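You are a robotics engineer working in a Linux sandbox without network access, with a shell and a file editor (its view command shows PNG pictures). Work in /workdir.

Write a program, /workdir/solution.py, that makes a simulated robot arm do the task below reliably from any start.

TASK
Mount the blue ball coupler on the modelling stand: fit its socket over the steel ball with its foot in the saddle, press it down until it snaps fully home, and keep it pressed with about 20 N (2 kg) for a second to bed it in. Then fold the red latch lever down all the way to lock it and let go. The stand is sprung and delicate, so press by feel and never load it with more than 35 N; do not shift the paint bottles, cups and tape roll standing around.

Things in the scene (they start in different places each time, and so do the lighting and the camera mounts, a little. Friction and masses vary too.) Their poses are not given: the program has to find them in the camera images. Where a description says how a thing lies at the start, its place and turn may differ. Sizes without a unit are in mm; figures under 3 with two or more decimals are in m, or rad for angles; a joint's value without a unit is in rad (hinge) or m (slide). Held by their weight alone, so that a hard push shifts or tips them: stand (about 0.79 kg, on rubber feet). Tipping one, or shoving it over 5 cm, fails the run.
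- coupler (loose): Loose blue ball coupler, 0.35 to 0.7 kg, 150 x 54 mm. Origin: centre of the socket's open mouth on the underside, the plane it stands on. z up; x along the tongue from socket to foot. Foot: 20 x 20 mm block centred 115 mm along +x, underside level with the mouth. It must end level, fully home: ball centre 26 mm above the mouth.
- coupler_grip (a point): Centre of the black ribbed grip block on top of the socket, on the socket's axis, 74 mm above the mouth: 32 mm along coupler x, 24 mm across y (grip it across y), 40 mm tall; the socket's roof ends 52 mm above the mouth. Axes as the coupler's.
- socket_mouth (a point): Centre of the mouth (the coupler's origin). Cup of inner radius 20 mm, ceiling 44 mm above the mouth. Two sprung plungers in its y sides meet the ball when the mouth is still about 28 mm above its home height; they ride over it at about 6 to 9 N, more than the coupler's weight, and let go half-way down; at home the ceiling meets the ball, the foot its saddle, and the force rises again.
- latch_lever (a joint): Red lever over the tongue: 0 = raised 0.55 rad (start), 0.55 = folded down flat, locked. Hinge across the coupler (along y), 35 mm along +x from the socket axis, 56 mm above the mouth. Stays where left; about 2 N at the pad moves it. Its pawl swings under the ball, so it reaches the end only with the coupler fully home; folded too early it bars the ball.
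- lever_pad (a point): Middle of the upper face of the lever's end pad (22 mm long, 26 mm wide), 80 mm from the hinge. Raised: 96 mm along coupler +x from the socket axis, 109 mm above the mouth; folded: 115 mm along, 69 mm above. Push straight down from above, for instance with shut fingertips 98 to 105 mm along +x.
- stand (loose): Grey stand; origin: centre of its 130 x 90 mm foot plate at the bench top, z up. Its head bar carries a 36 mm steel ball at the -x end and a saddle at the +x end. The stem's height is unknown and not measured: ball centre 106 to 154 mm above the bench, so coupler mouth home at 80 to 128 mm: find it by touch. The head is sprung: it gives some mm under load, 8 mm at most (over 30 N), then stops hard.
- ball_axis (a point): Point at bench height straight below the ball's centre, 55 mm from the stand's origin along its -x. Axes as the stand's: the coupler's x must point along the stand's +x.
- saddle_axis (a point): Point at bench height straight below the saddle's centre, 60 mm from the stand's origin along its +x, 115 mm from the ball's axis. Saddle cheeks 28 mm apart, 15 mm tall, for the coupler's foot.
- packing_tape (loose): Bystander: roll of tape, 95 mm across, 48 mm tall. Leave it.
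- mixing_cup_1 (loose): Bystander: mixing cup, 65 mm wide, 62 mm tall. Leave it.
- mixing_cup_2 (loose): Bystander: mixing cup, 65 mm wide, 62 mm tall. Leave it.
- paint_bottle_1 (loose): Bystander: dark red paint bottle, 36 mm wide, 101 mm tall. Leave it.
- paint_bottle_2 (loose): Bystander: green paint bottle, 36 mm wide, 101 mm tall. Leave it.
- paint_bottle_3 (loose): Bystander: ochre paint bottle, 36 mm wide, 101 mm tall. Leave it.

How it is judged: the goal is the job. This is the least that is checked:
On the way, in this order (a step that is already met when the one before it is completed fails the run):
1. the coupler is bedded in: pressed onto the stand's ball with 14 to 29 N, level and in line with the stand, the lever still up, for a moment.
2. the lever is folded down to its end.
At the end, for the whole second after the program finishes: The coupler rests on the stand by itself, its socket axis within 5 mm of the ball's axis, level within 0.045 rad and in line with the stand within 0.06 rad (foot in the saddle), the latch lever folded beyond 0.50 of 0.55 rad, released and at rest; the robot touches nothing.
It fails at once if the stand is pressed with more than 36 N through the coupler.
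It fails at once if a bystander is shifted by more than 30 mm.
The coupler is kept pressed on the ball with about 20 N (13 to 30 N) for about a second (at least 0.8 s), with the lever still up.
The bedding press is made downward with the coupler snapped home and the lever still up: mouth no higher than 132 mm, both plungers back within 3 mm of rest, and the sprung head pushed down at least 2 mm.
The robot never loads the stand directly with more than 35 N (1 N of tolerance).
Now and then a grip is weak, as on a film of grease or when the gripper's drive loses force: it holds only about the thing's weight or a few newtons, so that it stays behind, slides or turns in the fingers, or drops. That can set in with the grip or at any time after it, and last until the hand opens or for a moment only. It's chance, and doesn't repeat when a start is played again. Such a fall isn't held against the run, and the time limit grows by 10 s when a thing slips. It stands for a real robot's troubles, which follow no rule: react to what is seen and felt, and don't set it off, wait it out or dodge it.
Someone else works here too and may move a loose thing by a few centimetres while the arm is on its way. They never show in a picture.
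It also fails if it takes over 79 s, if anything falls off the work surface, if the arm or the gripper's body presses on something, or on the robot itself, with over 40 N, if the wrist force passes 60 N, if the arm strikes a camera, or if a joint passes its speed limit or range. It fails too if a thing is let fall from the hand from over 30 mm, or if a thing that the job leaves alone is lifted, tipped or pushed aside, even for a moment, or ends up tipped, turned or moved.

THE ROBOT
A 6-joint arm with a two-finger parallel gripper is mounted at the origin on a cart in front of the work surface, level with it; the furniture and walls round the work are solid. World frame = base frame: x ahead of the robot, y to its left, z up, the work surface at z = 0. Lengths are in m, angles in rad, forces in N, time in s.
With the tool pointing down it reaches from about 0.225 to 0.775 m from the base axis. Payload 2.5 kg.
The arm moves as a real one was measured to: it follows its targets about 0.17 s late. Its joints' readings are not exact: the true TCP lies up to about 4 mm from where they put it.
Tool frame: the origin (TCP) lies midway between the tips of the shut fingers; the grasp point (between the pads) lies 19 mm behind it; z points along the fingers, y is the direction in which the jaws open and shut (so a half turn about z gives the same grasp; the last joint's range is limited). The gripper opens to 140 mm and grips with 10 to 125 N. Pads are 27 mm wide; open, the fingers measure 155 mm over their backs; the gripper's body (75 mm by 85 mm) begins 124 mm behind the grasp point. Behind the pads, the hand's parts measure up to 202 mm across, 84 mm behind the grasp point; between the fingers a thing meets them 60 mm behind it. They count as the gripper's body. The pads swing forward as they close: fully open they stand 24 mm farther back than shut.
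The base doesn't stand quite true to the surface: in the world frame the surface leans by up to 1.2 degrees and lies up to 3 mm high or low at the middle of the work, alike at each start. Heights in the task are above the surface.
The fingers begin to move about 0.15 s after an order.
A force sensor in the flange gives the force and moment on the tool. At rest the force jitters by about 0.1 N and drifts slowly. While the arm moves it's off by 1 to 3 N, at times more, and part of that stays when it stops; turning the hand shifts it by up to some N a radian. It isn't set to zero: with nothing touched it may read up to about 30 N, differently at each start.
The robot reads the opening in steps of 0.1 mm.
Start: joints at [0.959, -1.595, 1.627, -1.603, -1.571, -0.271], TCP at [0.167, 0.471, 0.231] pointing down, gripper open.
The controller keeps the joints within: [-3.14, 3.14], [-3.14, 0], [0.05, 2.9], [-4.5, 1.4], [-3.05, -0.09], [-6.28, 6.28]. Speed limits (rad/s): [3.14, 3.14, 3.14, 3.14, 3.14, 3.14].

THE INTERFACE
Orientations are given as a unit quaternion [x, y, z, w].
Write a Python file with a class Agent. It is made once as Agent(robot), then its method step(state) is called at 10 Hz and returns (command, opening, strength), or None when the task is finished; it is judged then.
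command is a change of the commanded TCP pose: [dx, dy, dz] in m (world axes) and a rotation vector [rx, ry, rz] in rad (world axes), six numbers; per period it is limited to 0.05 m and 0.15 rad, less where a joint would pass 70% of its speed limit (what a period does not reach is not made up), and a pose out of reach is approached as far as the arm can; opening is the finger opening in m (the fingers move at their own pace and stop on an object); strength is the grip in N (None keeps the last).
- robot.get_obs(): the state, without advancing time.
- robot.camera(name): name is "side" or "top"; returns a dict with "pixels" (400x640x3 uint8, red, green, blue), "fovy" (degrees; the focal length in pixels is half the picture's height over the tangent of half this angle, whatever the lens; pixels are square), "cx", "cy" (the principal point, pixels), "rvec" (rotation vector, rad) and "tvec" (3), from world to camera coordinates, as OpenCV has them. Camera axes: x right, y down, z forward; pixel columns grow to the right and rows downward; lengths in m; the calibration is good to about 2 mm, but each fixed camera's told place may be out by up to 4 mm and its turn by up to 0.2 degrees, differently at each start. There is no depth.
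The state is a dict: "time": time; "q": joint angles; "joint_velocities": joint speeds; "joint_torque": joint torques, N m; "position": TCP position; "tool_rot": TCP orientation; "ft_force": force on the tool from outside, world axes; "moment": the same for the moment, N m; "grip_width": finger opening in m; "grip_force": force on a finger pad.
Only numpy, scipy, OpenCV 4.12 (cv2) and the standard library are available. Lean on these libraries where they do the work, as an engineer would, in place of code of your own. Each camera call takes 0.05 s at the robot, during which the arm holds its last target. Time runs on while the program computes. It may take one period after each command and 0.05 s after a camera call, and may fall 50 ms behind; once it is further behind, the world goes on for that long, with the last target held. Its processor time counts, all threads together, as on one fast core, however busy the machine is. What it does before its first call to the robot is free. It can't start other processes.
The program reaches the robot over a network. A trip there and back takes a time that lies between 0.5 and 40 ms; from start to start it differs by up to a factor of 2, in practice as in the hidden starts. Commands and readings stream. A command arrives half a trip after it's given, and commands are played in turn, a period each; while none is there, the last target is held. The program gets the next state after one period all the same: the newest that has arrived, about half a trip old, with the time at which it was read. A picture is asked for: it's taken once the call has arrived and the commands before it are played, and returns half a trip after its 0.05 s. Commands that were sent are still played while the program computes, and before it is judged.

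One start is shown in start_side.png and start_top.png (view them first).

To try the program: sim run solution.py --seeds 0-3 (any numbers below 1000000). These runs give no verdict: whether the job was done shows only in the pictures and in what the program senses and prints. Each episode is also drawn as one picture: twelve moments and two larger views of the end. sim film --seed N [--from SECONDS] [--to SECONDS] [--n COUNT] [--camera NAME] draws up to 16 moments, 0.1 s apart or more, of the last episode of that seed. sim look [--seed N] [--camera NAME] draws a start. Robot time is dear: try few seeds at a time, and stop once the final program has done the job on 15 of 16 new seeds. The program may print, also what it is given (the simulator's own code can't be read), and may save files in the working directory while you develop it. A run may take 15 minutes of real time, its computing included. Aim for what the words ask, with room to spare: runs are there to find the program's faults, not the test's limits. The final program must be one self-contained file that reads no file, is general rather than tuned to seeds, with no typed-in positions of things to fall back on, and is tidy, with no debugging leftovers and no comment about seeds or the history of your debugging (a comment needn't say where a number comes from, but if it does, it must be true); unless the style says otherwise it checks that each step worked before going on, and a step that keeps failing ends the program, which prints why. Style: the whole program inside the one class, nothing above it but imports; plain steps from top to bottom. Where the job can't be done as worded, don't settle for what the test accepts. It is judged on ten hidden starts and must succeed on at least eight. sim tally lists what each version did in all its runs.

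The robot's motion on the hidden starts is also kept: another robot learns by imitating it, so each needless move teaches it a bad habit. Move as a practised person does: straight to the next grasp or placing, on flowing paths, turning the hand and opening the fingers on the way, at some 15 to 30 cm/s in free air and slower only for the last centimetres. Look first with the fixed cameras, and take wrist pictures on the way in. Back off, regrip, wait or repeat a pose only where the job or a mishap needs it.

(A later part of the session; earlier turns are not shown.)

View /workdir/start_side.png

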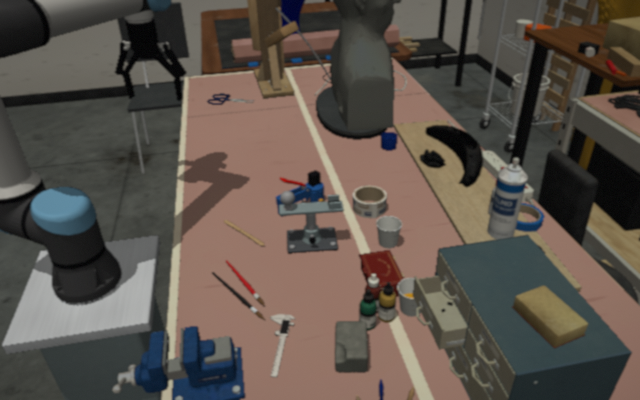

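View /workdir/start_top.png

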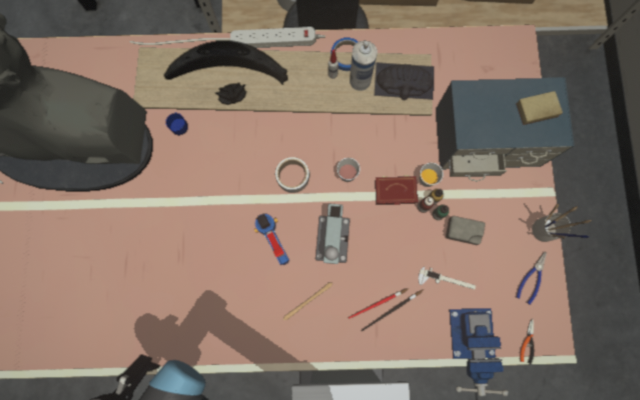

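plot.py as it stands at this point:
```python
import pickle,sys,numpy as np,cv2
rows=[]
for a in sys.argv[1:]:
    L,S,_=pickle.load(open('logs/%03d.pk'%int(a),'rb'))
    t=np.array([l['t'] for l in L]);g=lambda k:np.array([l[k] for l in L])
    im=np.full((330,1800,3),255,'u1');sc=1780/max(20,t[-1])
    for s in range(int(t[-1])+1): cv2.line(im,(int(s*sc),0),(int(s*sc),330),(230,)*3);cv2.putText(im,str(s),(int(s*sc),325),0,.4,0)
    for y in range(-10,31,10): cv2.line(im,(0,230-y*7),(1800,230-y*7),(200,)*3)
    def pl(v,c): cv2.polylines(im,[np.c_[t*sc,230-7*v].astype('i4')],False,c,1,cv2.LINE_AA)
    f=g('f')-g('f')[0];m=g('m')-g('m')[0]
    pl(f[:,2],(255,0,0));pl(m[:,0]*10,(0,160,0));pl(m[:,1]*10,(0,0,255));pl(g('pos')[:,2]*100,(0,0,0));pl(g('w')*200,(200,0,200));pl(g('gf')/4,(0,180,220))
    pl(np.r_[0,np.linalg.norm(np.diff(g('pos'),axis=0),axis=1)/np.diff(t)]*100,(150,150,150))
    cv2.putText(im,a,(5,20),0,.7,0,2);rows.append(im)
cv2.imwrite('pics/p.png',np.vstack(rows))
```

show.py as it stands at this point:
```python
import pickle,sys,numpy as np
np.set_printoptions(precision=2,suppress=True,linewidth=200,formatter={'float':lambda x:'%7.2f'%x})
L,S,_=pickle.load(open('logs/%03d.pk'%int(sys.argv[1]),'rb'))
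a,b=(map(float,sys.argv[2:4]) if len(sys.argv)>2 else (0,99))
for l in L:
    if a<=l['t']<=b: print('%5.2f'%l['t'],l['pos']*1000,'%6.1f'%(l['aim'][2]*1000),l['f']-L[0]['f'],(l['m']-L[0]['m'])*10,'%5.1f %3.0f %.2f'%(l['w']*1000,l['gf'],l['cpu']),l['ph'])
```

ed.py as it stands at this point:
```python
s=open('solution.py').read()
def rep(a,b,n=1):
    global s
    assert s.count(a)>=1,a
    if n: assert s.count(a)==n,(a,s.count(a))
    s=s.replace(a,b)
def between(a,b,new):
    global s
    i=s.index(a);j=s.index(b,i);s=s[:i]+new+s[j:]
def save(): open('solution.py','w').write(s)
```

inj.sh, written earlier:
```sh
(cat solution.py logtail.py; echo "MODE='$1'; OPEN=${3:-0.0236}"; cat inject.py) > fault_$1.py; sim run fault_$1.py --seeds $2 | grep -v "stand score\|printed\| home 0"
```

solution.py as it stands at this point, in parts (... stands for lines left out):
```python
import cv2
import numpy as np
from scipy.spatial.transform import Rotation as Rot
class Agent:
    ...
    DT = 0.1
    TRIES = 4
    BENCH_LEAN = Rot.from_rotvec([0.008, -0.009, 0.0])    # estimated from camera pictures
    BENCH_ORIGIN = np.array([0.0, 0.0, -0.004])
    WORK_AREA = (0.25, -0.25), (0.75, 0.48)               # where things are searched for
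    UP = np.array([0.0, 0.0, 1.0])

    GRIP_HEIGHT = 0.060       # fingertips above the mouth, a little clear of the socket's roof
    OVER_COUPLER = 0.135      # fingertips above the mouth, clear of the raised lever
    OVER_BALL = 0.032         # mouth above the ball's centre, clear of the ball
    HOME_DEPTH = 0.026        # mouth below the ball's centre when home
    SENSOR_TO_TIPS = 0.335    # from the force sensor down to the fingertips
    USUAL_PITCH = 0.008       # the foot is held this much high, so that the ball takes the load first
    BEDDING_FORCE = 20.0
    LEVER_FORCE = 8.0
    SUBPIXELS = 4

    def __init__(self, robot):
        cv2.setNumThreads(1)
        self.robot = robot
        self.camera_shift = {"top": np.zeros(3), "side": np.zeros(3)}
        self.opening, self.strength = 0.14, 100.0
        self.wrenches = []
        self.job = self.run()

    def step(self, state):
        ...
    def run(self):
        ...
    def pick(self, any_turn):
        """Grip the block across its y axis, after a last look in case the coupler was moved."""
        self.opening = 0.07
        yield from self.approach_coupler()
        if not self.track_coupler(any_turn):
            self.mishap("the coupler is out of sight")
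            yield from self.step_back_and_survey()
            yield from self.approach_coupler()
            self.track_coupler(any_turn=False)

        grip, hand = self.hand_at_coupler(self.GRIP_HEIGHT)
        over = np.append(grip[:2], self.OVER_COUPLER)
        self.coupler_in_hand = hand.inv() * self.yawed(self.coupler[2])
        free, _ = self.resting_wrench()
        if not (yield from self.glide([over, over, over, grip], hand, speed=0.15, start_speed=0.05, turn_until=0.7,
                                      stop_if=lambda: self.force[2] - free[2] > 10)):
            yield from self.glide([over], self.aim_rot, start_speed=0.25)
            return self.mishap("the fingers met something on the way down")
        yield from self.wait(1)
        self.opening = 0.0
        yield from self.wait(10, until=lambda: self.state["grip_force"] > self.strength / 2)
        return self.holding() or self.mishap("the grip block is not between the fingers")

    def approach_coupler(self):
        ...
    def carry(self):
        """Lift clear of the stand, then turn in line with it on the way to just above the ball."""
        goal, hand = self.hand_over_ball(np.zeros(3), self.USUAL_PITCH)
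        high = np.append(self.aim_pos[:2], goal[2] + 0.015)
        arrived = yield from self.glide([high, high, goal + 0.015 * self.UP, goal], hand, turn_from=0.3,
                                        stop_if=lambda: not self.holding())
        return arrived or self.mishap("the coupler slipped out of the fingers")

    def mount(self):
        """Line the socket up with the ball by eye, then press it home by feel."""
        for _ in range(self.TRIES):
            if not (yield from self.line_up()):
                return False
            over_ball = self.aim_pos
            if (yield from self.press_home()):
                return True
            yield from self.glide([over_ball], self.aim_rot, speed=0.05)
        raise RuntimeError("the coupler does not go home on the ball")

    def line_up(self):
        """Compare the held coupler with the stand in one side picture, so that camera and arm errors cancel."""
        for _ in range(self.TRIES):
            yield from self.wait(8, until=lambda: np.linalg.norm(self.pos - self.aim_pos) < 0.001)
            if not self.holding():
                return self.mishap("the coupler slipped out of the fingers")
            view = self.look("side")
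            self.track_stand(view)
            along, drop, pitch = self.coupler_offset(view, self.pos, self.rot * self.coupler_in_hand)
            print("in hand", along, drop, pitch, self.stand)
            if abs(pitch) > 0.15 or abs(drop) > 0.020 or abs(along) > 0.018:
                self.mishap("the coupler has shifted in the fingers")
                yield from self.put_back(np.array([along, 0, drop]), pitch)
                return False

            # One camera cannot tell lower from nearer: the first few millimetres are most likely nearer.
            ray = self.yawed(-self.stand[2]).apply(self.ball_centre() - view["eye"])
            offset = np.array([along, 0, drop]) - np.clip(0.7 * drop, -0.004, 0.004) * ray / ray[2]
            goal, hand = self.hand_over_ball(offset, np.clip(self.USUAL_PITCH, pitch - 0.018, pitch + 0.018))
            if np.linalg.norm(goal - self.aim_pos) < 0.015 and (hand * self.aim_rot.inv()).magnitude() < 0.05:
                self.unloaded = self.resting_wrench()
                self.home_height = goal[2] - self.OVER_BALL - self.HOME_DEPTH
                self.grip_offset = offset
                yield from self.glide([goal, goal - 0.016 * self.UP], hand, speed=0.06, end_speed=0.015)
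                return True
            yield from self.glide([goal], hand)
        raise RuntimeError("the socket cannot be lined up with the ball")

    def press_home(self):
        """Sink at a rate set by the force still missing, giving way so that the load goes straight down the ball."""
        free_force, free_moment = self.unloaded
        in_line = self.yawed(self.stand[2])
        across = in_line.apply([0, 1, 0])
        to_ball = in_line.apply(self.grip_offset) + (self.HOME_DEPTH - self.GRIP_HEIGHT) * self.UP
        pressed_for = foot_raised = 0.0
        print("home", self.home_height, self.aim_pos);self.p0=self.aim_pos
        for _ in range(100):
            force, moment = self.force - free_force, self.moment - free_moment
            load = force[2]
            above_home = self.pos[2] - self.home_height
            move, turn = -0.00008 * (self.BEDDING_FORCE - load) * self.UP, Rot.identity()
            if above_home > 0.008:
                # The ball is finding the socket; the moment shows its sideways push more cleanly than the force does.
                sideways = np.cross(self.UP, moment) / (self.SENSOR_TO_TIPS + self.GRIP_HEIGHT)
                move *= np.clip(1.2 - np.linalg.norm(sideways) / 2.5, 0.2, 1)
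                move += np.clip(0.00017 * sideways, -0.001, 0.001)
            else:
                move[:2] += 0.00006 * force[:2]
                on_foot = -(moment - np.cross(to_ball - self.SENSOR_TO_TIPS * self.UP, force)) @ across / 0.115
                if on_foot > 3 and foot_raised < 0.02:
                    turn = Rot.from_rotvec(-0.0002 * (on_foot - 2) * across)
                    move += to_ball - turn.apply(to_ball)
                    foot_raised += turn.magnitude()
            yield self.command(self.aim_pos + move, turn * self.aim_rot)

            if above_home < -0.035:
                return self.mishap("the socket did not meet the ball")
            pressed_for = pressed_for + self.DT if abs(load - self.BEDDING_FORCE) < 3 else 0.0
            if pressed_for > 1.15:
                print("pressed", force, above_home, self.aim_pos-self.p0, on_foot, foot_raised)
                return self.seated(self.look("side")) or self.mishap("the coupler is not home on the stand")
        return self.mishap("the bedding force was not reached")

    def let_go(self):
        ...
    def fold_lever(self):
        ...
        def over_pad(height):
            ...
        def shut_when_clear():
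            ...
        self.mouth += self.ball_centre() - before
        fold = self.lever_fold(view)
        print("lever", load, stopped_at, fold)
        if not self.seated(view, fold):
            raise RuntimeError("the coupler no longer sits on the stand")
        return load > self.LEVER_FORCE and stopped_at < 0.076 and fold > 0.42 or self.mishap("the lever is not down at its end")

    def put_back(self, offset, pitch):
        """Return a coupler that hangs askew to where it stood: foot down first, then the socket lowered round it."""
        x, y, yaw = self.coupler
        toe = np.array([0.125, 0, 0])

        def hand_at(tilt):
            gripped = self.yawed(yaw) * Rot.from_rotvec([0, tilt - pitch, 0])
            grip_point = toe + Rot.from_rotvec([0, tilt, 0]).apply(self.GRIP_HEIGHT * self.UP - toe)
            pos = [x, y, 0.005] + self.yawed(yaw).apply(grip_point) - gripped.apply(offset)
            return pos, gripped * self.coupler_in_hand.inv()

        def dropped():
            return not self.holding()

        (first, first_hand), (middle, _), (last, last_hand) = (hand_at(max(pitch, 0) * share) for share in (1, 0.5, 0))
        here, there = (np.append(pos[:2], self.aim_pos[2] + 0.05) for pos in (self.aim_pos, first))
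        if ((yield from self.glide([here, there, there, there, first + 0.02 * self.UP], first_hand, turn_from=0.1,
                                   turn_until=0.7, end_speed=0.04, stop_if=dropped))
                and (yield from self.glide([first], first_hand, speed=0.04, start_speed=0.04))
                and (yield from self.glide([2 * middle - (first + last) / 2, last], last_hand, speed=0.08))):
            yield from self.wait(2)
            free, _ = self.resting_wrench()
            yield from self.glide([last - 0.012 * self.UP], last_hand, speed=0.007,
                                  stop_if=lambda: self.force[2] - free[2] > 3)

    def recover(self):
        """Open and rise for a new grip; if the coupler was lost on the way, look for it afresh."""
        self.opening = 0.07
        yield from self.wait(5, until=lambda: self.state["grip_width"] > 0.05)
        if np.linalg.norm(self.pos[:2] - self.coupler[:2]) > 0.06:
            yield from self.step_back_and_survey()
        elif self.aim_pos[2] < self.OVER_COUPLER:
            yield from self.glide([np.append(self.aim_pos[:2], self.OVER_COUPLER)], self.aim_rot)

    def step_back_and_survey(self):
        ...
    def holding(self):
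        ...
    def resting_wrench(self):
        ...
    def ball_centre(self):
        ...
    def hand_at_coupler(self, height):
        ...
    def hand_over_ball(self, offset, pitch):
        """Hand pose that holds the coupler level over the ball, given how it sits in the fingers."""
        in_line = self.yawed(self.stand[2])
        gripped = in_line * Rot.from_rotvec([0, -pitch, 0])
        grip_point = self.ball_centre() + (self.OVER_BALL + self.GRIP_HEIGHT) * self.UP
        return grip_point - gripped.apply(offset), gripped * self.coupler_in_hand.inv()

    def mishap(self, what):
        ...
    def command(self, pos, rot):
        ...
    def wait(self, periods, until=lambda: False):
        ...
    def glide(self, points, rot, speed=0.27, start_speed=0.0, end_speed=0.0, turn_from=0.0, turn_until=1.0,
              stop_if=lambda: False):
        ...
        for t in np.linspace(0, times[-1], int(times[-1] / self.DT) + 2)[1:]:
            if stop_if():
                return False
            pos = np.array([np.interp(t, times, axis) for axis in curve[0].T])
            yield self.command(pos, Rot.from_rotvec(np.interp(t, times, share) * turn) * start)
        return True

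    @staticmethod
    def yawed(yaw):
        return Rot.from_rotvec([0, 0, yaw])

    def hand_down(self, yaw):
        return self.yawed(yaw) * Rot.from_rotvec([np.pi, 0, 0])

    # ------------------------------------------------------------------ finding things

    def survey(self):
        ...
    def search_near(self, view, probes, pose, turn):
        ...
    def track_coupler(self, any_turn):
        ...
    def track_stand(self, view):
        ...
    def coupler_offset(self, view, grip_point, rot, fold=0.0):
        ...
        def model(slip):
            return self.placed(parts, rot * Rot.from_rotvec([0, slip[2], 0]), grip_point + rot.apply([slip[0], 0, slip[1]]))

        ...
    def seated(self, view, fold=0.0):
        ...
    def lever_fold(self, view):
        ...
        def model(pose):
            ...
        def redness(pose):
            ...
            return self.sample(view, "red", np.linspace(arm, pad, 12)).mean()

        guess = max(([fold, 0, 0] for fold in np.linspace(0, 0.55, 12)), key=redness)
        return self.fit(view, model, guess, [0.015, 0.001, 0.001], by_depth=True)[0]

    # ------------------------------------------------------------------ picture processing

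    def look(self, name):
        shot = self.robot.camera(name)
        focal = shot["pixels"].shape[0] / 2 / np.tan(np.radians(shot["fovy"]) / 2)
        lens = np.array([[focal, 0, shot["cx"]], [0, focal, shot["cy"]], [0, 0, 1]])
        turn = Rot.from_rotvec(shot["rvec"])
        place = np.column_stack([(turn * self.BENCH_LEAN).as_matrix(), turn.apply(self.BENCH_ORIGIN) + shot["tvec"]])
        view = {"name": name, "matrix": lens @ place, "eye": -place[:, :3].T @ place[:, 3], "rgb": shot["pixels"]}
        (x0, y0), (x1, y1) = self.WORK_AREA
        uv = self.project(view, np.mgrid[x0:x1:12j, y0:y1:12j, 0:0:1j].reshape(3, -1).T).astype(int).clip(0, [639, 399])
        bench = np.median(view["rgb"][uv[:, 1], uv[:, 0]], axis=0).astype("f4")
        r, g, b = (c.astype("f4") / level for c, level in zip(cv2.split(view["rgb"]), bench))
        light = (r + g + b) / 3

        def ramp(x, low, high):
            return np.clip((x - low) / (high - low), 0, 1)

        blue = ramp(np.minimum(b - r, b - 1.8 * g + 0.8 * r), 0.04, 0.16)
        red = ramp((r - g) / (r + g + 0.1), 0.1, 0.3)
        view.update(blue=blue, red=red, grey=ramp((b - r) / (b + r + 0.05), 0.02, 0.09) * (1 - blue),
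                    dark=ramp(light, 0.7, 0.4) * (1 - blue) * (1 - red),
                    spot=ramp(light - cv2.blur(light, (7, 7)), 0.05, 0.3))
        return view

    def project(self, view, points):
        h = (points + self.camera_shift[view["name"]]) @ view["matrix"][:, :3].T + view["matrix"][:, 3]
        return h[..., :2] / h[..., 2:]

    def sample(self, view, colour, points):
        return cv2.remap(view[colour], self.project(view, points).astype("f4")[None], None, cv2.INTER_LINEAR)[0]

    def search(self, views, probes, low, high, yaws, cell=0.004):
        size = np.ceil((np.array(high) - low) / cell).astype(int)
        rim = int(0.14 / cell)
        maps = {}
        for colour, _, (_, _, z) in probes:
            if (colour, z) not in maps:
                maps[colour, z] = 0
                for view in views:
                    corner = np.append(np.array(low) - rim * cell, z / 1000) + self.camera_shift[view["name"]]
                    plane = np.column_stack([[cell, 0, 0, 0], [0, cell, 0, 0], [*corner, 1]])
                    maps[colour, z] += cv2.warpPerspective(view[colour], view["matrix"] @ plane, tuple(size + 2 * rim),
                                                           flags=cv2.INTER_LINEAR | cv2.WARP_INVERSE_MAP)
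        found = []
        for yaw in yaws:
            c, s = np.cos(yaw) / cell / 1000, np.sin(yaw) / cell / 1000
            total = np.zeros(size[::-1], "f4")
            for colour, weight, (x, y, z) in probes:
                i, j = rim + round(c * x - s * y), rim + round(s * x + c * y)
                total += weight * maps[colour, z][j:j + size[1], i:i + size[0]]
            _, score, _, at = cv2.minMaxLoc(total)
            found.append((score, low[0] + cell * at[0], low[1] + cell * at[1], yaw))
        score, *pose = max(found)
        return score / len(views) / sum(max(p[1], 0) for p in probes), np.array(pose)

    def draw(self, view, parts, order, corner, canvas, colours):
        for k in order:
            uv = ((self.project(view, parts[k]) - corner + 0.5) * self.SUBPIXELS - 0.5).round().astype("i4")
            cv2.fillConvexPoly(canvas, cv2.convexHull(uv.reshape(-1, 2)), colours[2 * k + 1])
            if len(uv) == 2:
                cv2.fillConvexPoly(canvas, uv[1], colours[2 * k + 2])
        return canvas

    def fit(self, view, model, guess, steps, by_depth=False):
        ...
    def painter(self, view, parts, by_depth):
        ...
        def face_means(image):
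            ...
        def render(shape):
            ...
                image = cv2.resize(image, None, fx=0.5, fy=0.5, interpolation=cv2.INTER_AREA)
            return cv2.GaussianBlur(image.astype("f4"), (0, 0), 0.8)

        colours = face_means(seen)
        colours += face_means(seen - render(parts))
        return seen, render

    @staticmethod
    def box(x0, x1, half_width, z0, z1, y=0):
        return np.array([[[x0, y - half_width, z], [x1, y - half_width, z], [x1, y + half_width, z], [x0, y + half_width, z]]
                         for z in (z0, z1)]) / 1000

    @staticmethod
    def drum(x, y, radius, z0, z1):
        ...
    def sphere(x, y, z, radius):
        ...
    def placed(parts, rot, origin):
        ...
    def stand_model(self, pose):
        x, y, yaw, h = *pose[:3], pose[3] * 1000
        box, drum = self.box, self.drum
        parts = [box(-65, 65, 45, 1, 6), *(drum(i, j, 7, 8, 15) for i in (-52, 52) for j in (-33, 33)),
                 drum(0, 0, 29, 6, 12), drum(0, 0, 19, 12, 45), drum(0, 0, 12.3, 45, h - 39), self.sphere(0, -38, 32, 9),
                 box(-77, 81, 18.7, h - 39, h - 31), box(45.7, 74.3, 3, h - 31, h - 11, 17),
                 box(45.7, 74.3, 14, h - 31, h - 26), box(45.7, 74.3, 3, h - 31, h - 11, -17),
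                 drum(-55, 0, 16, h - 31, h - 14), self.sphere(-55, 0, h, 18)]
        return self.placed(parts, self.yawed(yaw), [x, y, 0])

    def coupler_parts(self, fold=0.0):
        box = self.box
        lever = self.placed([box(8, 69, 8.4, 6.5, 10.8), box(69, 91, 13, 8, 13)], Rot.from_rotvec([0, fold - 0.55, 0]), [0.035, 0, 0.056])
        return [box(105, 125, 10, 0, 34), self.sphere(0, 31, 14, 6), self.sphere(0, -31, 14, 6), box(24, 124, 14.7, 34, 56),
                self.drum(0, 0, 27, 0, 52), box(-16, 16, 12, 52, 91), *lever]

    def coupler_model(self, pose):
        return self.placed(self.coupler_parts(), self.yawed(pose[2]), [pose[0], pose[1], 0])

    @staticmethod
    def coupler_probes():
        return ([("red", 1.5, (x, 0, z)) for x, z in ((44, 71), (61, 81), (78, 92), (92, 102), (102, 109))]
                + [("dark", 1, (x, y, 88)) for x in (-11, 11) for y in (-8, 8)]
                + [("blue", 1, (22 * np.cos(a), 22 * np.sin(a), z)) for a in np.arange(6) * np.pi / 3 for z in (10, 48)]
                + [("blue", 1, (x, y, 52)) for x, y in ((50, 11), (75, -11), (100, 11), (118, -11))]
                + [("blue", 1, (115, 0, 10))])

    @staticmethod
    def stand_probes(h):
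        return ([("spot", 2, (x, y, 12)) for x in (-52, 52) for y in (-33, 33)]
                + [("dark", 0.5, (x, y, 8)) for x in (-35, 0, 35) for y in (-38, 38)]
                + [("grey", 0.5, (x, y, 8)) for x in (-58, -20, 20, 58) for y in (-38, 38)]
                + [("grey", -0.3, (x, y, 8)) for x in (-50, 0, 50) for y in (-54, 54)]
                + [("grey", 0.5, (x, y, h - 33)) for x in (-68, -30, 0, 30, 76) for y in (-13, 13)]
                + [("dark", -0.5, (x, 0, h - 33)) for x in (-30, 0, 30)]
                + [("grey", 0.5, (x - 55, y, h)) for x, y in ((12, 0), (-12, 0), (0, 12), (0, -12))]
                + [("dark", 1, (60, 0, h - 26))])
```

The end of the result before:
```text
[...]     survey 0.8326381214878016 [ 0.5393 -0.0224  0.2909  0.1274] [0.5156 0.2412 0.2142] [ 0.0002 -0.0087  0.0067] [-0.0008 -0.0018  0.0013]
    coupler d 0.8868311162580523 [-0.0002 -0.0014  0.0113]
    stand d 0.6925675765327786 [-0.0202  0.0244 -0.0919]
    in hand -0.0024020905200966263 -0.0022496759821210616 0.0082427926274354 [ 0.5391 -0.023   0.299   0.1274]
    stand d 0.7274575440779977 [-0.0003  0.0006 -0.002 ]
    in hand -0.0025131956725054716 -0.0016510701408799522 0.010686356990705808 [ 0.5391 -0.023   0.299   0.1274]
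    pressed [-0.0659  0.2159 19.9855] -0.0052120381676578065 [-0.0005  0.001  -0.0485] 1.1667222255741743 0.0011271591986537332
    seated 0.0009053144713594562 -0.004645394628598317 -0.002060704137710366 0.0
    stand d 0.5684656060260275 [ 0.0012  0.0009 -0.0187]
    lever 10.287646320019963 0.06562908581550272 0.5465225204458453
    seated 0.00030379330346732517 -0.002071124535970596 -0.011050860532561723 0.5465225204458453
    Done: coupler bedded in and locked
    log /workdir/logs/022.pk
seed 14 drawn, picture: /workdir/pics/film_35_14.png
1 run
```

```bash
cd /workdir; python3 plot.py 19 20 21; sim film --seed 12 --from 4 --to 12.5 --n 16 --camera side
```

View /workdir/pics/p.png

```text
picture: /workdir/pics/part_0_12.png
```

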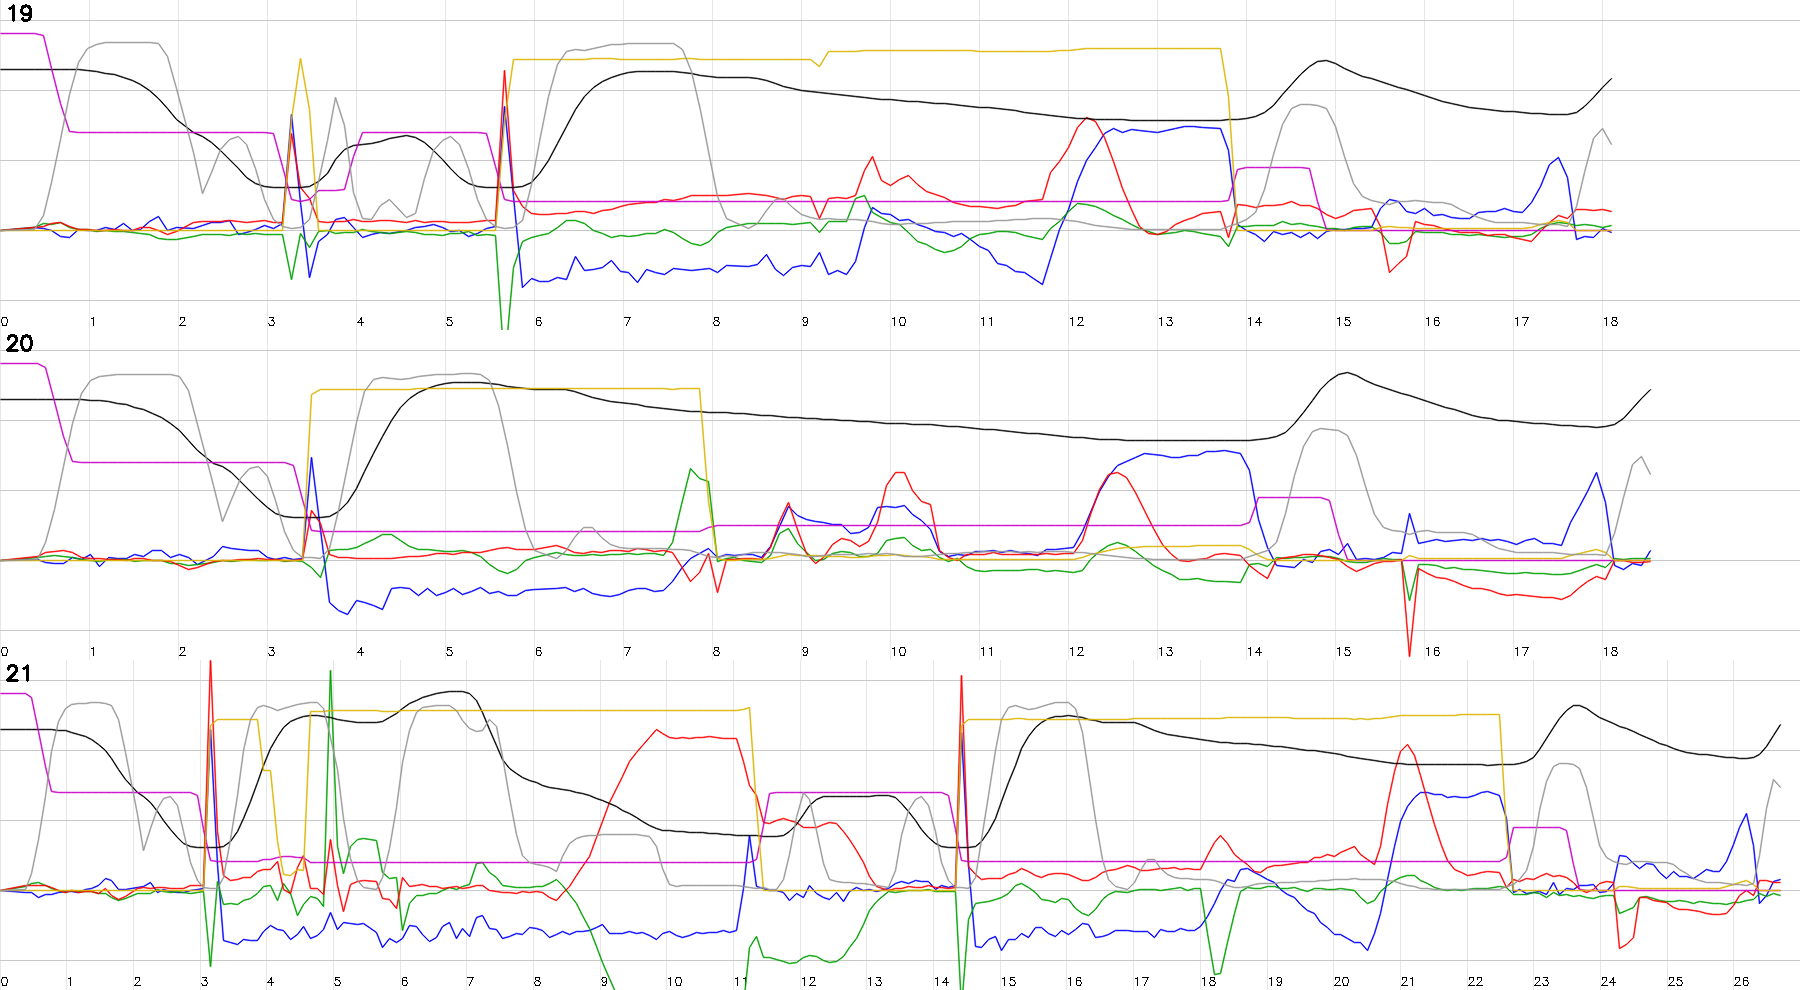

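View /workdir/pics/part_0_12.png

```bash
cd /workdir; python3 show.py 21 3.3 6.2; python3 show.py 19 8.8 9.6
```

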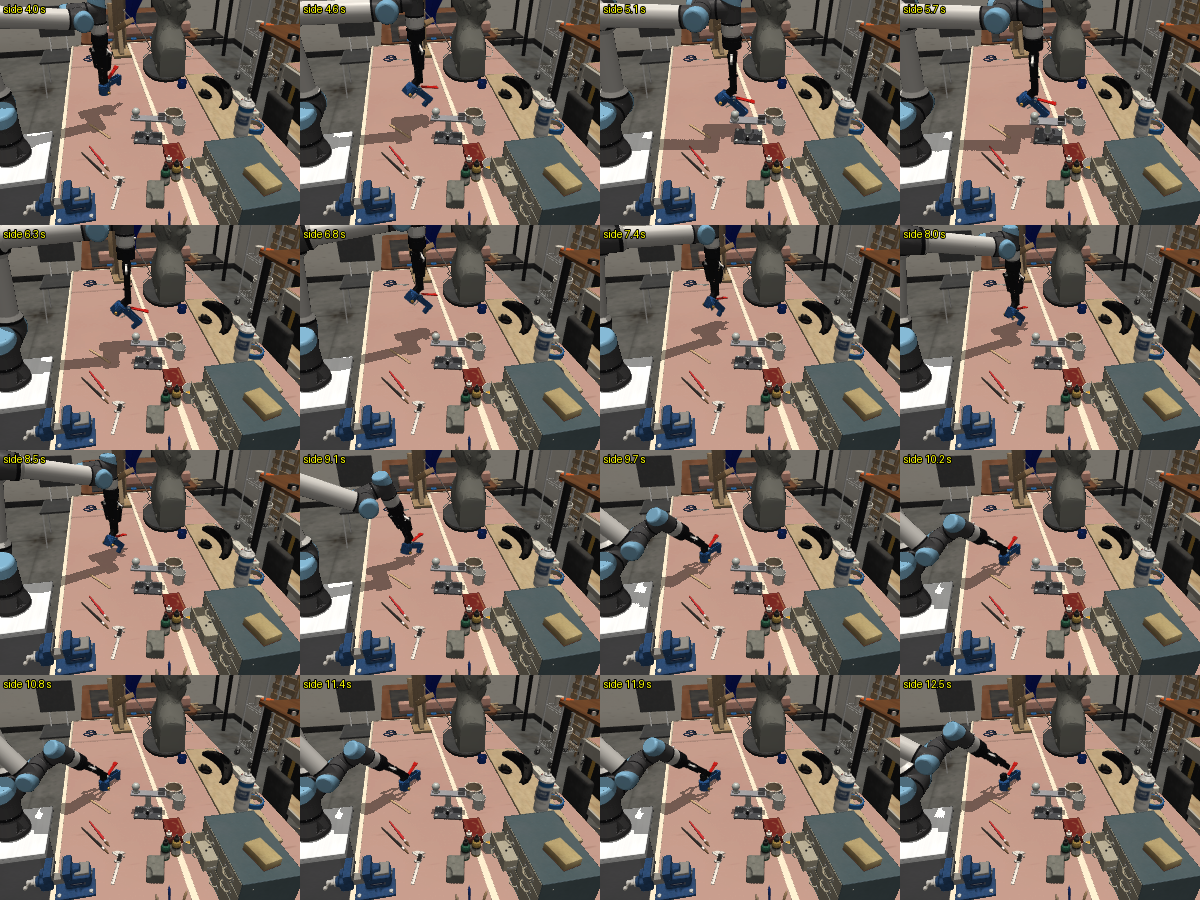

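```text
 3.36 [ 406.29  269.86   62.14]   98.4 [  -1.03    0.59   -7.22] [  -2.04    2.10    0.88]  20.6  98 0.00 carry/glide
 3.46 [ 406.24  269.79   69.34]  124.2 [  -1.42    0.67   -7.51] [  -1.91    1.31    0.97]  20.6  98 0.00 carry/glide
 3.56 [ 406.42  269.79   82.88]  151.0 [  -0.85    1.36   -7.72] [  -2.09    1.52    0.99]  20.6  98 0.00 carry/glide
 3.66 [ 406.92  269.59  102.83]  177.4 [  -0.58    0.09   -7.08] [  -1.49    1.84    1.00]  20.6  98 0.00 carry/glide
 3.76 [ 407.88  268.68  127.12]  202.0 [  -1.72    0.05   -7.20] [  -1.22    1.78    1.06]  20.6  98 0.00 carry/glide
 3.86 [ 409.60  266.09  153.00]  221.6 [  -1.22    1.84   -7.26] [  -0.48    2.60    0.79]  20.6  98 0.00 carry/glide
 3.96 [ 412.98  260.28  178.55]  234.3 [  -0.82    2.31   -6.00] [   0.49    2.97    1.02]  21.6  69 0.00 carry/glide
 4.06 [ 419.06  249.56  201.52]  241.8 [  -1.92    3.51   -5.13] [   0.67    2.96    1.26]  21.6  69 0.00 carry/glide
 4.16 [ 427.99  233.57  219.56]  246.1 [  -2.08    1.50   -5.60] [  -1.50    4.05    1.31]  23.1  28 0.00 carry/glide
 4.26 [ 439.14  213.83  232.14]  248.5 [  -0.68    3.37   -5.82] [   0.91    0.01    1.27]  23.7   9 0.00 carry/glide
 4.36 [ 451.29  191.94  240.04]  249.6 [  -0.04    1.84   -7.06] [  -0.48   -0.52    1.52]  23.7   8 0.00 carry/glide
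 4.46 [ 463.92  169.06  244.69]  249.6 [  -2.34    2.08   -6.39] [  -3.66    3.16    1.90]  23.4  12 0.00 carry/glide
 4.56 [ 476.75  145.82  247.29]  248.8 [  -1.96    0.72   -5.19] [  -2.01    4.98    2.32]  23.4  11 0.00 carry/glide
 4.66 [ 489.99  122.50  248.57]  247.1 [  -0.70    1.12   -6.97] [  -0.93    0.25    2.62]  19.5 102 0.00 carry/glide
 4.76 [ 503.05   99.07  248.64]  244.9 [  -0.05    2.46   -6.44] [  -1.23    0.22    2.85]  19.5 102 0.00 carry/glide
 4.86 [ 515.66   76.36  247.76]  242.4 [  -0.63    0.57   -5.61] [  -2.38   -0.71    3.48]  19.5 102 0.00 carry/glide
 4.96 [ 526.38   57.43  246.09]  239.9 [  -1.69   10.20   -3.22] [  31.38    7.24    4.41]  19.5 102 0.00 carry/glide
 5.06 [ 534.38   42.40  243.94]  239.9 [   0.13    3.35   -5.60] [   6.14    0.68    3.94]  19.5 102 0.00 mount/line_up/wait
 5.16 [ 539.06   33.66  241.59]  239.9 [   0.66    2.70   -4.64] [   2.34   -3.05    4.64]  19.5 102 0.00 mount/line_up/wait
 5.26 [ 540.94   29.95  240.05]  239.9 [   0.29    3.31   -4.75] [   6.20    0.73    4.85]  19.5 102 0.00 mount/line_up/wait
 5.36 [ 541.59   28.78  239.57]  239.9 [  -0.26    3.82   -4.94] [   7.23    1.16    4.82]  19.5 102 0.00 mount/line_up/wait
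 5.46 [ 541.80   28.44  239.43]  244.4 [  -0.64    3.67   -4.84] [   7.43    1.29    4.62]  19.5 102 0.42 mount/line_up/put_back/glide
 5.64 [ 541.84   28.34  239.44]  252.3 [  -0.37    3.76   -6.04] [   7.09    1.28    4.55]  19.5 102 0.00 mount/line_up/put_back/glide
 5.74 [ 541.70   28.76  241.11]  259.9 [   0.21    2.48   -8.17] [   2.44   -1.15    4.66]  19.5 102 0.00 mount/line_up/put_back/glide
 5.84 [ 541.10   32.23  245.95]  266.6 [   1.61    0.45   -6.91] [   1.60   -1.41    3.98]  19.5 102 0.00 mount/line_up/put_back/glide
 5.94 [ 539.45   41.82  252.71]  271.8 [   1.71    1.15   -7.54] [   1.80   -2.63    4.16]  19.5 102 0.00 mount/line_up/put_back/glide
 6.04 [ 536.50   58.44  259.74]  275.7 [   0.44    0.17   -6.87] [  -5.78    1.72    3.56]  19.5 102 0.00 mount/line_up/put_back/glide
 6.14 [ 532.39   80.02  265.98]  278.8 [  -0.94   -0.20   -5.08] [  -1.86    0.45    3.97]  19.5 102 0.00 mount/line_up/put_back/glide
 8.81 [ 453.29  -74.06  205.13]  198.3 [   0.59    0.44   -6.46] [   0.98    4.42   -5.03]  20.6  98 0.00 mount/press_home
 8.91 [ 453.41  -74.10  201.90]  196.7 [   0.71    0.72   -5.35] [   0.77    4.72   -5.05]  20.6  98 0.00 mount/press_home
 9.01 [ 453.45  -74.06  199.65]  195.1 [   1.57    1.30   -5.09] [   0.86    4.88   -5.21]  20.6  98 0.00 mount/press_home
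 9.11 [ 453.48  -74.02  197.85]  193.5 [   1.90    0.35   -5.17] [   1.08    4.80   -4.91]  20.6  98 0.00 mount/press_home
 9.21 [ 453.62  -74.01  196.30]  192.3 [   1.74   -0.04   -3.27] [  -0.29    1.66   -4.96]  20.6  93 0.00 mount/press_home
 9.31 [ 453.50  -73.90  194.60]  190.6 [   1.28    0.53   -6.34] [   1.22    4.44   -4.96]  20.2 102 0.00 mount/press_home
 9.41 [ 453.56  -73.85  193.15]  189.0 [   1.39    0.62   -5.79] [   1.19    4.61   -5.03]  20.2 102 0.00 mount/press_home
 9.51 [ 453.63  -73.80  191.69]  187.4 [   1.74    0.69   -6.29] [   1.23    4.53   -4.96]  20.2 102 0.00 mount/press_home
```

```bash
cd /workdir; cat > e6.py <<'E'
import re,ed
from ed import *
ed.s=re.sub(r'\n *print\("(home|pressed|in hand|lever|stand score|survey|coupler d|stand d|seated)".*','',ed.s)
rep('    OVER_BALL = 0.032         # mouth above the ball\'s centre, clear of the ball\n','    OVER_BALL = 0.075         # mouth above the ball\'s centre, clear of the stand even if the foot dangles\n')
rep('''        high = np.append(self.aim_pos[:2], goal[2] + 0.015)
        arrived = yield from self.glide([high, high, goal + 0.015 * self.UP, goal], hand, turn_from=0.3,
''','''        high = np.append(self.aim_pos[:2], goal[2] + 0.01)
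        arrived = yield from self.glide([high, high, goal + 0.01 * self.UP, goal], hand, turn_from=0.25,
''')
rep('''                yield from self.glide([goal, goal - 0.016 * self.UP], hand, speed=0.06, end_speed=0.015)
''','''                entry = np.append(goal[:2], self.home_height + 0.044)
                yield from self.glide([(goal + entry) / 2, entry], hand, speed=0.1, end_speed=0.015, turn_until=0.7)
''')
rep('self.glide([over_ball], self.aim_rot, speed=0.05)','self.glide([over_ball], self.aim_rot, speed=0.06)')
rep('pressed_for > 1.15','pressed_for > 0.95')
between('    def put_back(self','    def recover(self','''    def put_back(self, offset, pitch):
        """Return a coupler that hangs askew: foot on the bench first, then let it pivot level in an eased grip."""
        x, y, yaw = self.coupler
        hand = self.yawed(yaw) * self.coupler_in_hand.inv()
        toe, pad_centre = np.array([0.125, 0, 0]), 0.017 * self.UP
        pivot = self.pitched(-pitch).apply(pad_centre - offset) + self.GRIP_HEIGHT * self.UP
        first, middle, last = ([x, y, 0] + self.yawed(yaw).apply(toe + self.pitched(tilt).apply(pivot - toe)) - pad_centre
                               for tilt in max(pitch, 0) * np.array([1, 0.5, 0]))
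        first += 0.006 * self.UP
        last[2] = max(last[2] - 0.003, self.GRIP_HEIGHT)

        here, there = (np.append(pos[:2], self.aim_pos[2] + 0.02) for pos in (self.aim_pos, first))
        if (yield from self.glide([here, there, there, there, first], hand, turn_until=0.7,
                                  stop_if=lambda: not self.holding())):
            self.strength = 12.0
            yield from self.wait(2)
            yield from self.glide([2 * middle - (first + last) / 2, last], hand, speed=0.06)
            yield from self.wait(2)

''')
rep('''        self.opening = 0.0
        yield from self.wait(10, until=lambda: self.state["grip_force"] > self.strength / 2)''','''        self.opening, self.strength = 0.0, self.GRIP_FORCE
        yield from self.wait(10, until=lambda: self.state["grip_force"] > self.strength / 2)''')
rep('self.opening, self.strength = 0.14, 100.0','self.opening, self.strength = 0.14, self.GRIP_FORCE')
rep('    BEDDING_FORCE = 20.0\n','    GRIP_FORCE = 100.0\n    BEDDING_FORCE = 20.0         # on the stand, the coupler\'s own weight included\n'.replace('20.0         #','20.0      #'))
rep('''    def hand_down(''','''    @staticmethod
    def pitched(pitch):
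        return Rot.from_rotvec([0, pitch, 0])

    def hand_down(''')
rep('Rot.from_rotvec([0, -pitch, 0])','self.pitched(-pitch)')
rep('Rot.from_rotvec([0, slip[2], 0])','self.pitched(slip[2])')
rep('Rot.from_rotvec([0, fold - 0.55, 0])','self.pitched(fold - 0.55)')
# docs
rep('''    def look(self, name):
''','''    def look(self, name):
        """Take a picture and grade its pixels from 0 to 1 by kind, taking the bench's colour as the white point."""
''')
rep('''cell=0.004):
''','''cell=0.004):
        """Coarse pose: the place and turn on the bench at which the probes best meet their kinds of pixel."""
''')
rep('''canvas, colours):
''','''canvas, colours):
        """Paint convex parts back to front, each with one colour for its sides and one for its top."""
''')
rep('''    @staticmethod
    def box(''','''    # ------------------------------------------------------------------ shapes (given in mm, returned in m)

    @staticmethod
    def box(''')
rep('''    def coupler_probes():
''','''    def coupler_probes():
        """(kind of pixel, weight, point on the coupler in mm) for the coarse search."""
''')
rep('''    def stand_probes(h):
''','''    def stand_probes(h):
        """(kind of pixel, weight, point on the stand in mm) for the coarse search, with the ball's centre h mm up."""
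''')
between('        parts = [box(-65','        return self.placed(parts, self.yawed(yaw)','''        plate = [box(-65, 65, 45, 1, 6), *(drum(i, j, 7, 8, 15) for i in (-52, 52) for j in (-33, 33))]
        stem = [drum(0, 0, 29, 6, 12), drum(0, 0, 19, 12, 45), drum(0, 0, 12.3, 45, h - 39), self.sphere(0, -38, 32, 9)]
        bar = [box(-77, 81, 18.7, h - 39, h - 31)]
        saddle = [box(45.7, 74.3, 3, h - 31, h - 11, y=17), box(45.7, 74.3, 14, h - 31, h - 26),
                  box(45.7, 74.3, 3, h - 31, h - 11, y=-17)]
        ball = [drum(-55, 0, 16, h - 31, h - 14), self.sphere(-55, 0, h, 18)]
''')
rep('self.placed(parts, self.yawed(yaw), [x, y, 0])','self.placed(plate + stem + bar + saddle + ball, self.yawed(yaw), [x, y, 0])')
rep('''    def coupler_parts(self, fold=0.0):
''','''    def coupler_parts(self, fold=0.0):
        """Foot, plungers, tongue, socket, grip block, lever arm and lever pad."""
''')
save()
E
python3 e6.py; cat >> logtail.py <<'E'
    def coupler_offset(s, *a):
        r = Base.coupler_offset(s, *a); print("offset", r); return r
    def lever_fold(s, v):
        r = Base.lever_fold(s, v); print("fold %.3f" % r); return r
E
sed -i 's/def coupler_offset(s, \*a)/def coupler_offset(s, *a)/' logtail.py; sh inj.sh turn 3; sh inj.sh drop 5; sed -n 1,300p solution.py
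```

```text
seed 3: stopped at 10.93 s: the force at the wrist passed 60 N (10.93 s, 0.13 s of it while the program computed)
  peaks (forces smoothed over 0.04 s; joint_speed as a share of its limit): {'wrist_N': 60.31, 'joint_speed': 0.4}; upsets: ['coupler was moved 25 mm at 1.7 s']
    offset [-0.011  -0.0093  0.8695]
    6.8 s: the coupler has shifted in the fingers
seed 3 drawn, picture: /workdir/pics/film_36_3.png
1 run
seed 5: ran (14.42 s, 0.13 s of it while the program computed)
  peaks (forces smoothed over 0.04 s; joint_speed as a share of its limit): {'wrist_N': 50.2, 'joint_speed': 0.46}
    4.6 s: the coupler slipped out of the fingers
    8.4 s: the grip block is not between the fingers
    11.2 s: the fingers met something on the way down
    13.1 s: the fingers met something on the way down
    Giving up: the coupler could not be mounted
    log /workdir/logs/024.pk
seed 5 drawn, picture: /workdir/pics/film_37_5.png
1 run
import cv2
import numpy as np
from scipy.spatial.transform import Rotation as Rot


class Agent:
    """Mounts the ball coupler on the stand, beds it in and folds its latch lever.

    The job is the generator run(); each value it yields is one period's command.
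    All poses are in the bench frame: the world frame tilted so that the bench top is z = 0.
    """

    DT = 0.1
    TRIES = 4
    BENCH_LEAN = Rot.from_rotvec([0.008, -0.009, 0.0])    # estimated from camera pictures
    BENCH_ORIGIN = np.array([0.0, 0.0, -0.004])
    WORK_AREA = (0.25, -0.25), (0.75, 0.48)               # where things are searched for
    UP = np.array([0.0, 0.0, 1.0])

    GRIP_HEIGHT = 0.060       # fingertips above the mouth, a little clear of the socket's roof
    OVER_COUPLER = 0.135      # fingertips above the mouth, clear of the raised lever
    OVER_BALL = 0.075         # mouth above the ball's centre, clear of the stand even if the foot dangles
    HOME_DEPTH = 0.026        # mouth below the ball's centre when home
    SENSOR_TO_TIPS = 0.335    # from the force sensor down to the fingertips
    USUAL_PITCH = 0.008       # the foot is held this much high, so that the ball takes the load first
    GRIP_FORCE = 100.0
    BEDDING_FORCE = 20.0      # on the stand, the coupler's own weight included
    LEVER_FORCE = 8.0
    SUBPIXELS = 4

    def __init__(self, robot):
        cv2.setNumThreads(1)
        self.robot = robot
        self.camera_shift = {"top": np.zeros(3), "side": np.zeros(3)}
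        self.opening, self.strength = 0.14, self.GRIP_FORCE
        self.wrenches = []
        self.job = self.run()

    def step(self, state):
        to_bench = self.BENCH_LEAN.inv()
        self.state = state
        self.pos = to_bench.apply(state["position"] - self.BENCH_ORIGIN)
        self.rot = to_bench * Rot.from_quat(state["tool_rot"])
        self.force = to_bench.apply(state["ft_force"])
        self.moment = to_bench.apply(state["moment"])
        self.wrenches = [*self.wrenches[-2:], (self.force, self.moment)]
        try:
            return next(self.job, None)
        except RuntimeError as reason:
            print("Giving up:", reason)
            return None

    # ------------------------------------------------------------------ the job

    def run(self):
        self.aim_pos, self.aim_rot = self.pos, self.rot
        self.lookout = self.pos
        self.survey()

        for attempt in range(self.TRIES):
            if (yield from self.pick(any_turn=attempt > 0)) and (yield from self.carry()) and (yield from self.mount()):
                break
            yield from self.recover()
        else:
            raise RuntimeError("the coupler could not be mounted")
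        yield from self.let_go()

        for _ in range(self.TRIES):
            if (yield from self.fold_lever()):
                print("Done: coupler bedded in and locked")
                return
        raise RuntimeError("the lever does not fold to its end")

    def pick(self, any_turn):
        """Grip the block across its y axis, after a last look in case the coupler was moved."""
        self.opening = 0.07
        yield from self.approach_coupler()
        if not self.track_coupler(any_turn):
            self.mishap("the coupler is out of sight")
            yield from self.step_back_and_survey()
            yield from self.approach_coupler()
            self.track_coupler(any_turn=False)

        grip, hand = self.hand_at_coupler(self.GRIP_HEIGHT)
        over = np.append(grip[:2], self.OVER_COUPLER)
        self.coupler_in_hand = hand.inv() * self.yawed(self.coupler[2])
        free, _ = self.resting_wrench()
        if not (yield from self.glide([over, over, over, grip], hand, speed=0.15, start_speed=0.05, turn_until=0.7,
                                      stop_if=lambda: self.force[2] - free[2] > 10)):
            yield from self.glide([over], self.aim_rot, start_speed=0.25)
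            return self.mishap("the fingers met something on the way down")
        yield from self.wait(1)
        self.opening, self.strength = 0.0, self.GRIP_FORCE
        yield from self.wait(10, until=lambda: self.state["grip_force"] > self.strength / 2)
        return self.holding() or self.mishap("the grip block is not between the fingers")

    def approach_coupler(self):
        over, hand = self.hand_at_coupler(self.OVER_COUPLER)
        high = np.append(over[:2], max(self.aim_pos[2], over[2]))
        yield from self.glide([high, over], hand, end_speed=0.05)

    def carry(self):
        """Lift clear of the stand, then turn in line with it on the way to just above the ball."""
        goal, hand = self.hand_over_ball(np.zeros(3), self.USUAL_PITCH)
        high = np.append(self.aim_pos[:2], goal[2] + 0.01)
        arrived = yield from self.glide([high, high, goal + 0.01 * self.UP, goal], hand, turn_from=0.25,
                                        stop_if=lambda: not self.holding())
        return arrived or self.mishap("the coupler slipped out of the fingers")

    def mount(self):
        """Line the socket up with the ball by eye, then press it home by feel."""
        for _ in range(self.TRIES):
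            if not (yield from self.line_up()):
                return False
            over_ball = self.aim_pos
            if (yield from self.press_home()):
                return True
            yield from self.glide([over_ball], self.aim_rot, speed=0.06)
        raise RuntimeError("the coupler does not go home on the ball")

    def line_up(self):
        """Compare the held coupler with the stand in one side picture, so that camera and arm errors cancel."""
        for _ in range(self.TRIES):
            yield from self.wait(8, until=lambda: np.linalg.norm(self.pos - self.aim_pos) < 0.001)
            if not self.holding():
                return self.mishap("the coupler slipped out of the fingers")
            view = self.look("side")
            self.track_stand(view)
            along, drop, pitch = self.coupler_offset(view, self.pos, self.rot * self.coupler_in_hand)
            if abs(pitch) > 0.15 or abs(drop) > 0.020 or abs(along) > 0.018:
                self.mishap("the coupler has shifted in the fingers")
                yield from self.put_back(np.array([along, 0, drop]), pitch)
                return False

            # One camera cannot tell lower from nearer: the first few millimetres are most likely nearer.
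            ray = self.yawed(-self.stand[2]).apply(self.ball_centre() - view["eye"])
            offset = np.array([along, 0, drop]) - np.clip(0.7 * drop, -0.004, 0.004) * ray / ray[2]
            goal, hand = self.hand_over_ball(offset, np.clip(self.USUAL_PITCH, pitch - 0.018, pitch + 0.018))
            if np.linalg.norm(goal - self.aim_pos) < 0.015 and (hand * self.aim_rot.inv()).magnitude() < 0.05:
                self.unloaded = self.resting_wrench()
                self.home_height = goal[2] - self.OVER_BALL - self.HOME_DEPTH
                self.grip_offset = offset
                entry = np.append(goal[:2], self.home_height + 0.044)
                yield from self.glide([(goal + entry) / 2, entry], hand, speed=0.1, end_speed=0.015, turn_until=0.7)
                return True
            yield from self.glide([goal], hand)
        raise RuntimeError("the socket cannot be lined up with the ball")

    def press_home(self):
        """Sink at a rate set by the force still missing, giving way so that the load goes straight down the ball."""
        free_force, free_moment = self.unloaded
        in_line = self.yawed(self.stand[2])
        across = in_line.apply([0, 1, 0])
        to_ball = in_line.apply(self.grip_offset) + (self.HOME_DEPTH - self.GRIP_HEIGHT) * self.UP
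        pressed_for = foot_raised = 0.0
        for _ in range(100):
            force, moment = self.force - free_force, self.moment - free_moment
            load = force[2]
            above_home = self.pos[2] - self.home_height
            move, turn = -0.00008 * (self.BEDDING_FORCE - load) * self.UP, Rot.identity()
            if above_home > 0.008:
                # The ball is finding the socket; the moment shows its sideways push more cleanly than the force does.
                sideways = np.cross(self.UP, moment) / (self.SENSOR_TO_TIPS + self.GRIP_HEIGHT)
                move *= np.clip(1.2 - np.linalg.norm(sideways) / 2.5, 0.2, 1)
                move += np.clip(0.00017 * sideways, -0.001, 0.001)
            else:
                move[:2] += 0.00006 * force[:2]
                on_foot = -(moment - np.cross(to_ball - self.SENSOR_TO_TIPS * self.UP, force)) @ across / 0.115
                if on_foot > 3 and foot_raised < 0.02:
                    turn = Rot.from_rotvec(-0.0002 * (on_foot - 2) * across)
                    move += to_ball - turn.apply(to_ball)
                    foot_raised += turn.magnitude()
            yield self.command(self.aim_pos + move, turn * self.aim_rot)

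            if above_home < -0.035:
                return self.mishap("the socket did not meet the ball")
            pressed_for = pressed_for + self.DT if abs(load - self.BEDDING_FORCE) < 3 else 0.0
            if pressed_for > 0.95:
                return self.seated(self.look("side")) or self.mishap("the coupler is not home on the stand")
        return self.mishap("the bedding force was not reached")

    def let_go(self):
        """Take the load off the sprung head while the fingers open, and note where the coupler rests."""
        self.opening = 0.045
        yield from self.glide([self.aim_pos + 0.005 * self.UP], self.aim_rot, speed=0.03)
        yield from self.wait(10, until=lambda: self.state["grip_width"] > 0.03)
        if self.state["grip_width"] <= 0.03:
            raise RuntimeError("the fingers do not open")
        self.mouth = self.aim_pos - self.GRIP_HEIGHT * self.UP + self.yawed(self.stand[2]).apply(self.grip_offset)
        self.mouth[2] = self.stand[3] - self.HOME_DEPTH

    def fold_lever(self):
        """Arc over to the lever's pad, shutting the fingers on the way, and push it down to its stop."""
        def over_pad(height):
            return self.mouth + self.yawed(self.stand[2]).apply([0.102, 0, height])

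        def shut_when_clear():
            if self.pos[2] > self.mouth[2] + 0.095:
                self.opening = 0.0

        hand = self.hand_down(np.arctan2(*self.aim_rot.apply([1, 0, 0])[1::-1]))
        high = np.append(self.aim_pos[:2], over_pad(0.155)[2])
        yield from self.glide([high, over_pad(0.16), over_pad(0.124)], hand, speed=0.2, end_speed=0.04,
                              stop_if=shut_when_clear)
        self.opening = 0.0
        free, _ = self.resting_wrench()
        for _ in range(60):
            load = self.force[2] - free[2]
            height = self.aim_pos[2] - self.mouth[2]
            if load > (14 if height > 0.08 else self.LEVER_FORCE) or height < 0.052:
                break
            yield self.command(self.aim_pos - np.clip((height - 0.068) / 4, 0.001, 0.004) * self.UP, hand)
        stopped_at = self.pos[2] - self.mouth[2]

        yield from self.glide([over_pad(0.13)], hand, speed=0.2)
        view = self.look("side")
        before = self.ball_centre()
        self.track_stand(view)
        self.mouth += self.ball_centre() - before
        fold = self.lever_fold(view)
        if not self.seated(view, fold):
            raise RuntimeError("the coupler no longer sits on the stand")
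        return load > self.LEVER_FORCE and stopped_at < 0.076 and fold > 0.42 or self.mishap("the lever is not down at its end")

    def put_back(self, offset, pitch):
        """Return a coupler that hangs askew: foot on the bench first, then let it pivot level in an eased grip."""
        x, y, yaw = self.coupler
        hand = self.yawed(yaw) * self.coupler_in_hand.inv()
        toe, pad_centre = np.array([0.125, 0, 0]), 0.017 * self.UP
        pivot = self.pitched(-pitch).apply(pad_centre - offset) + self.GRIP_HEIGHT * self.UP
        first, middle, last = ([x, y, 0] + self.yawed(yaw).apply(toe + self.pitched(tilt).apply(pivot - toe)) - pad_centre
                               for tilt in max(pitch, 0) * np.array([1, 0.5, 0]))
        first += 0.006 * self.UP
        last[2] = max(last[2] - 0.003, self.GRIP_HEIGHT)

        here, there = (np.append(pos[:2], self.aim_pos[2] + 0.02) for pos in (self.aim_pos, first))
        if (yield from self.glide([here, there, there, there, first], hand, turn_until=0.7,
                                  stop_if=lambda: not self.holding())):
            self.strength = 12.0
            yield from self.wait(2)
            yield from self.glide([2 * middle - (first + last) / 2, last], hand, speed=0.06)
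            yield from self.wait(2)

    def recover(self):
        """Open and rise for a new grip; if the coupler was lost on the way, look for it afresh."""
        self.opening = 0.07
        yield from self.wait(5, until=lambda: self.state["grip_width"] > 0.05)
        if np.linalg.norm(self.pos[:2] - self.coupler[:2]) > 0.06:
            yield from self.step_back_and_survey()
        elif self.aim_pos[2] < self.OVER_COUPLER:
            yield from self.glide([np.append(self.aim_pos[:2], self.OVER_COUPLER)], self.aim_rot)

    def step_back_and_survey(self):
        yield from self.glide([np.append(self.aim_pos[:2], 0.28), self.lookout], self.aim_rot)
        self.survey()

    def holding(self):
        return self.opening == 0 and 0.016 < self.state["grip_width"] < 0.028

    def resting_wrench(self):
        return np.mean(self.wrenches, axis=0)

    def ball_centre(self):
        x, y, yaw, height = self.stand
        return np.array([x, y, height]) + self.yawed(yaw).apply([-0.055, 0, 0])

    def hand_at_coupler(self, height):
        x, y, yaw = self.coupler
        hands = [self.hand_down(yaw + half_turn) for half_turn in (0, np.pi)]
        return np.array([x, y, height]), min(hands, key=lambda hand: (hand * self.aim_rot.inv()).magnitude())

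    def hand_over_ball(self, offset, pitch):
        """Hand pose that holds the coupler level over the ball, given how it sits in the fingers."""
        in_line = self.yawed(self.stand[2])
        gripped = in_line * self.pitched(-pitch)
        grip_point = self.ball_centre() + (self.OVER_BALL + self.GRIP_HEIGHT) * self.UP
        return grip_point - gripped.apply(offset), gripped * self.coupler_in_hand.inv()

    def mishap(self, what):
        print(f"{self.state['time']:.1f} s: {what}")
        return False

    # ------------------------------------------------------------------ motion

    def command(self, pos, rot):
        move = self.BENCH_LEAN.apply(pos - self.aim_pos)
        turn = self.BENCH_LEAN.apply((rot * self.aim_rot.inv()).as_rotvec())
        self.aim_pos, self.aim_rot = np.array(pos, float), rot
        return np.concatenate([move, turn]), self.opening, self.strength

    def wait(self, periods, until=lambda: False):
        for _ in range(periods):
            if until():
                return
            yield self.command(self.aim_pos, self.aim_rot)

    def glide(self, points, rot, speed=0.27, start_speed=0.0, end_speed=0.0, turn_from=0.0, turn_until=1.0,
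              stop_if=lambda: False):
        """Follow the Bezier curve with these control points, turning to rot on the way. False if stopped early."""
        acceleration, turn_rate = 0.7, 1.35
```

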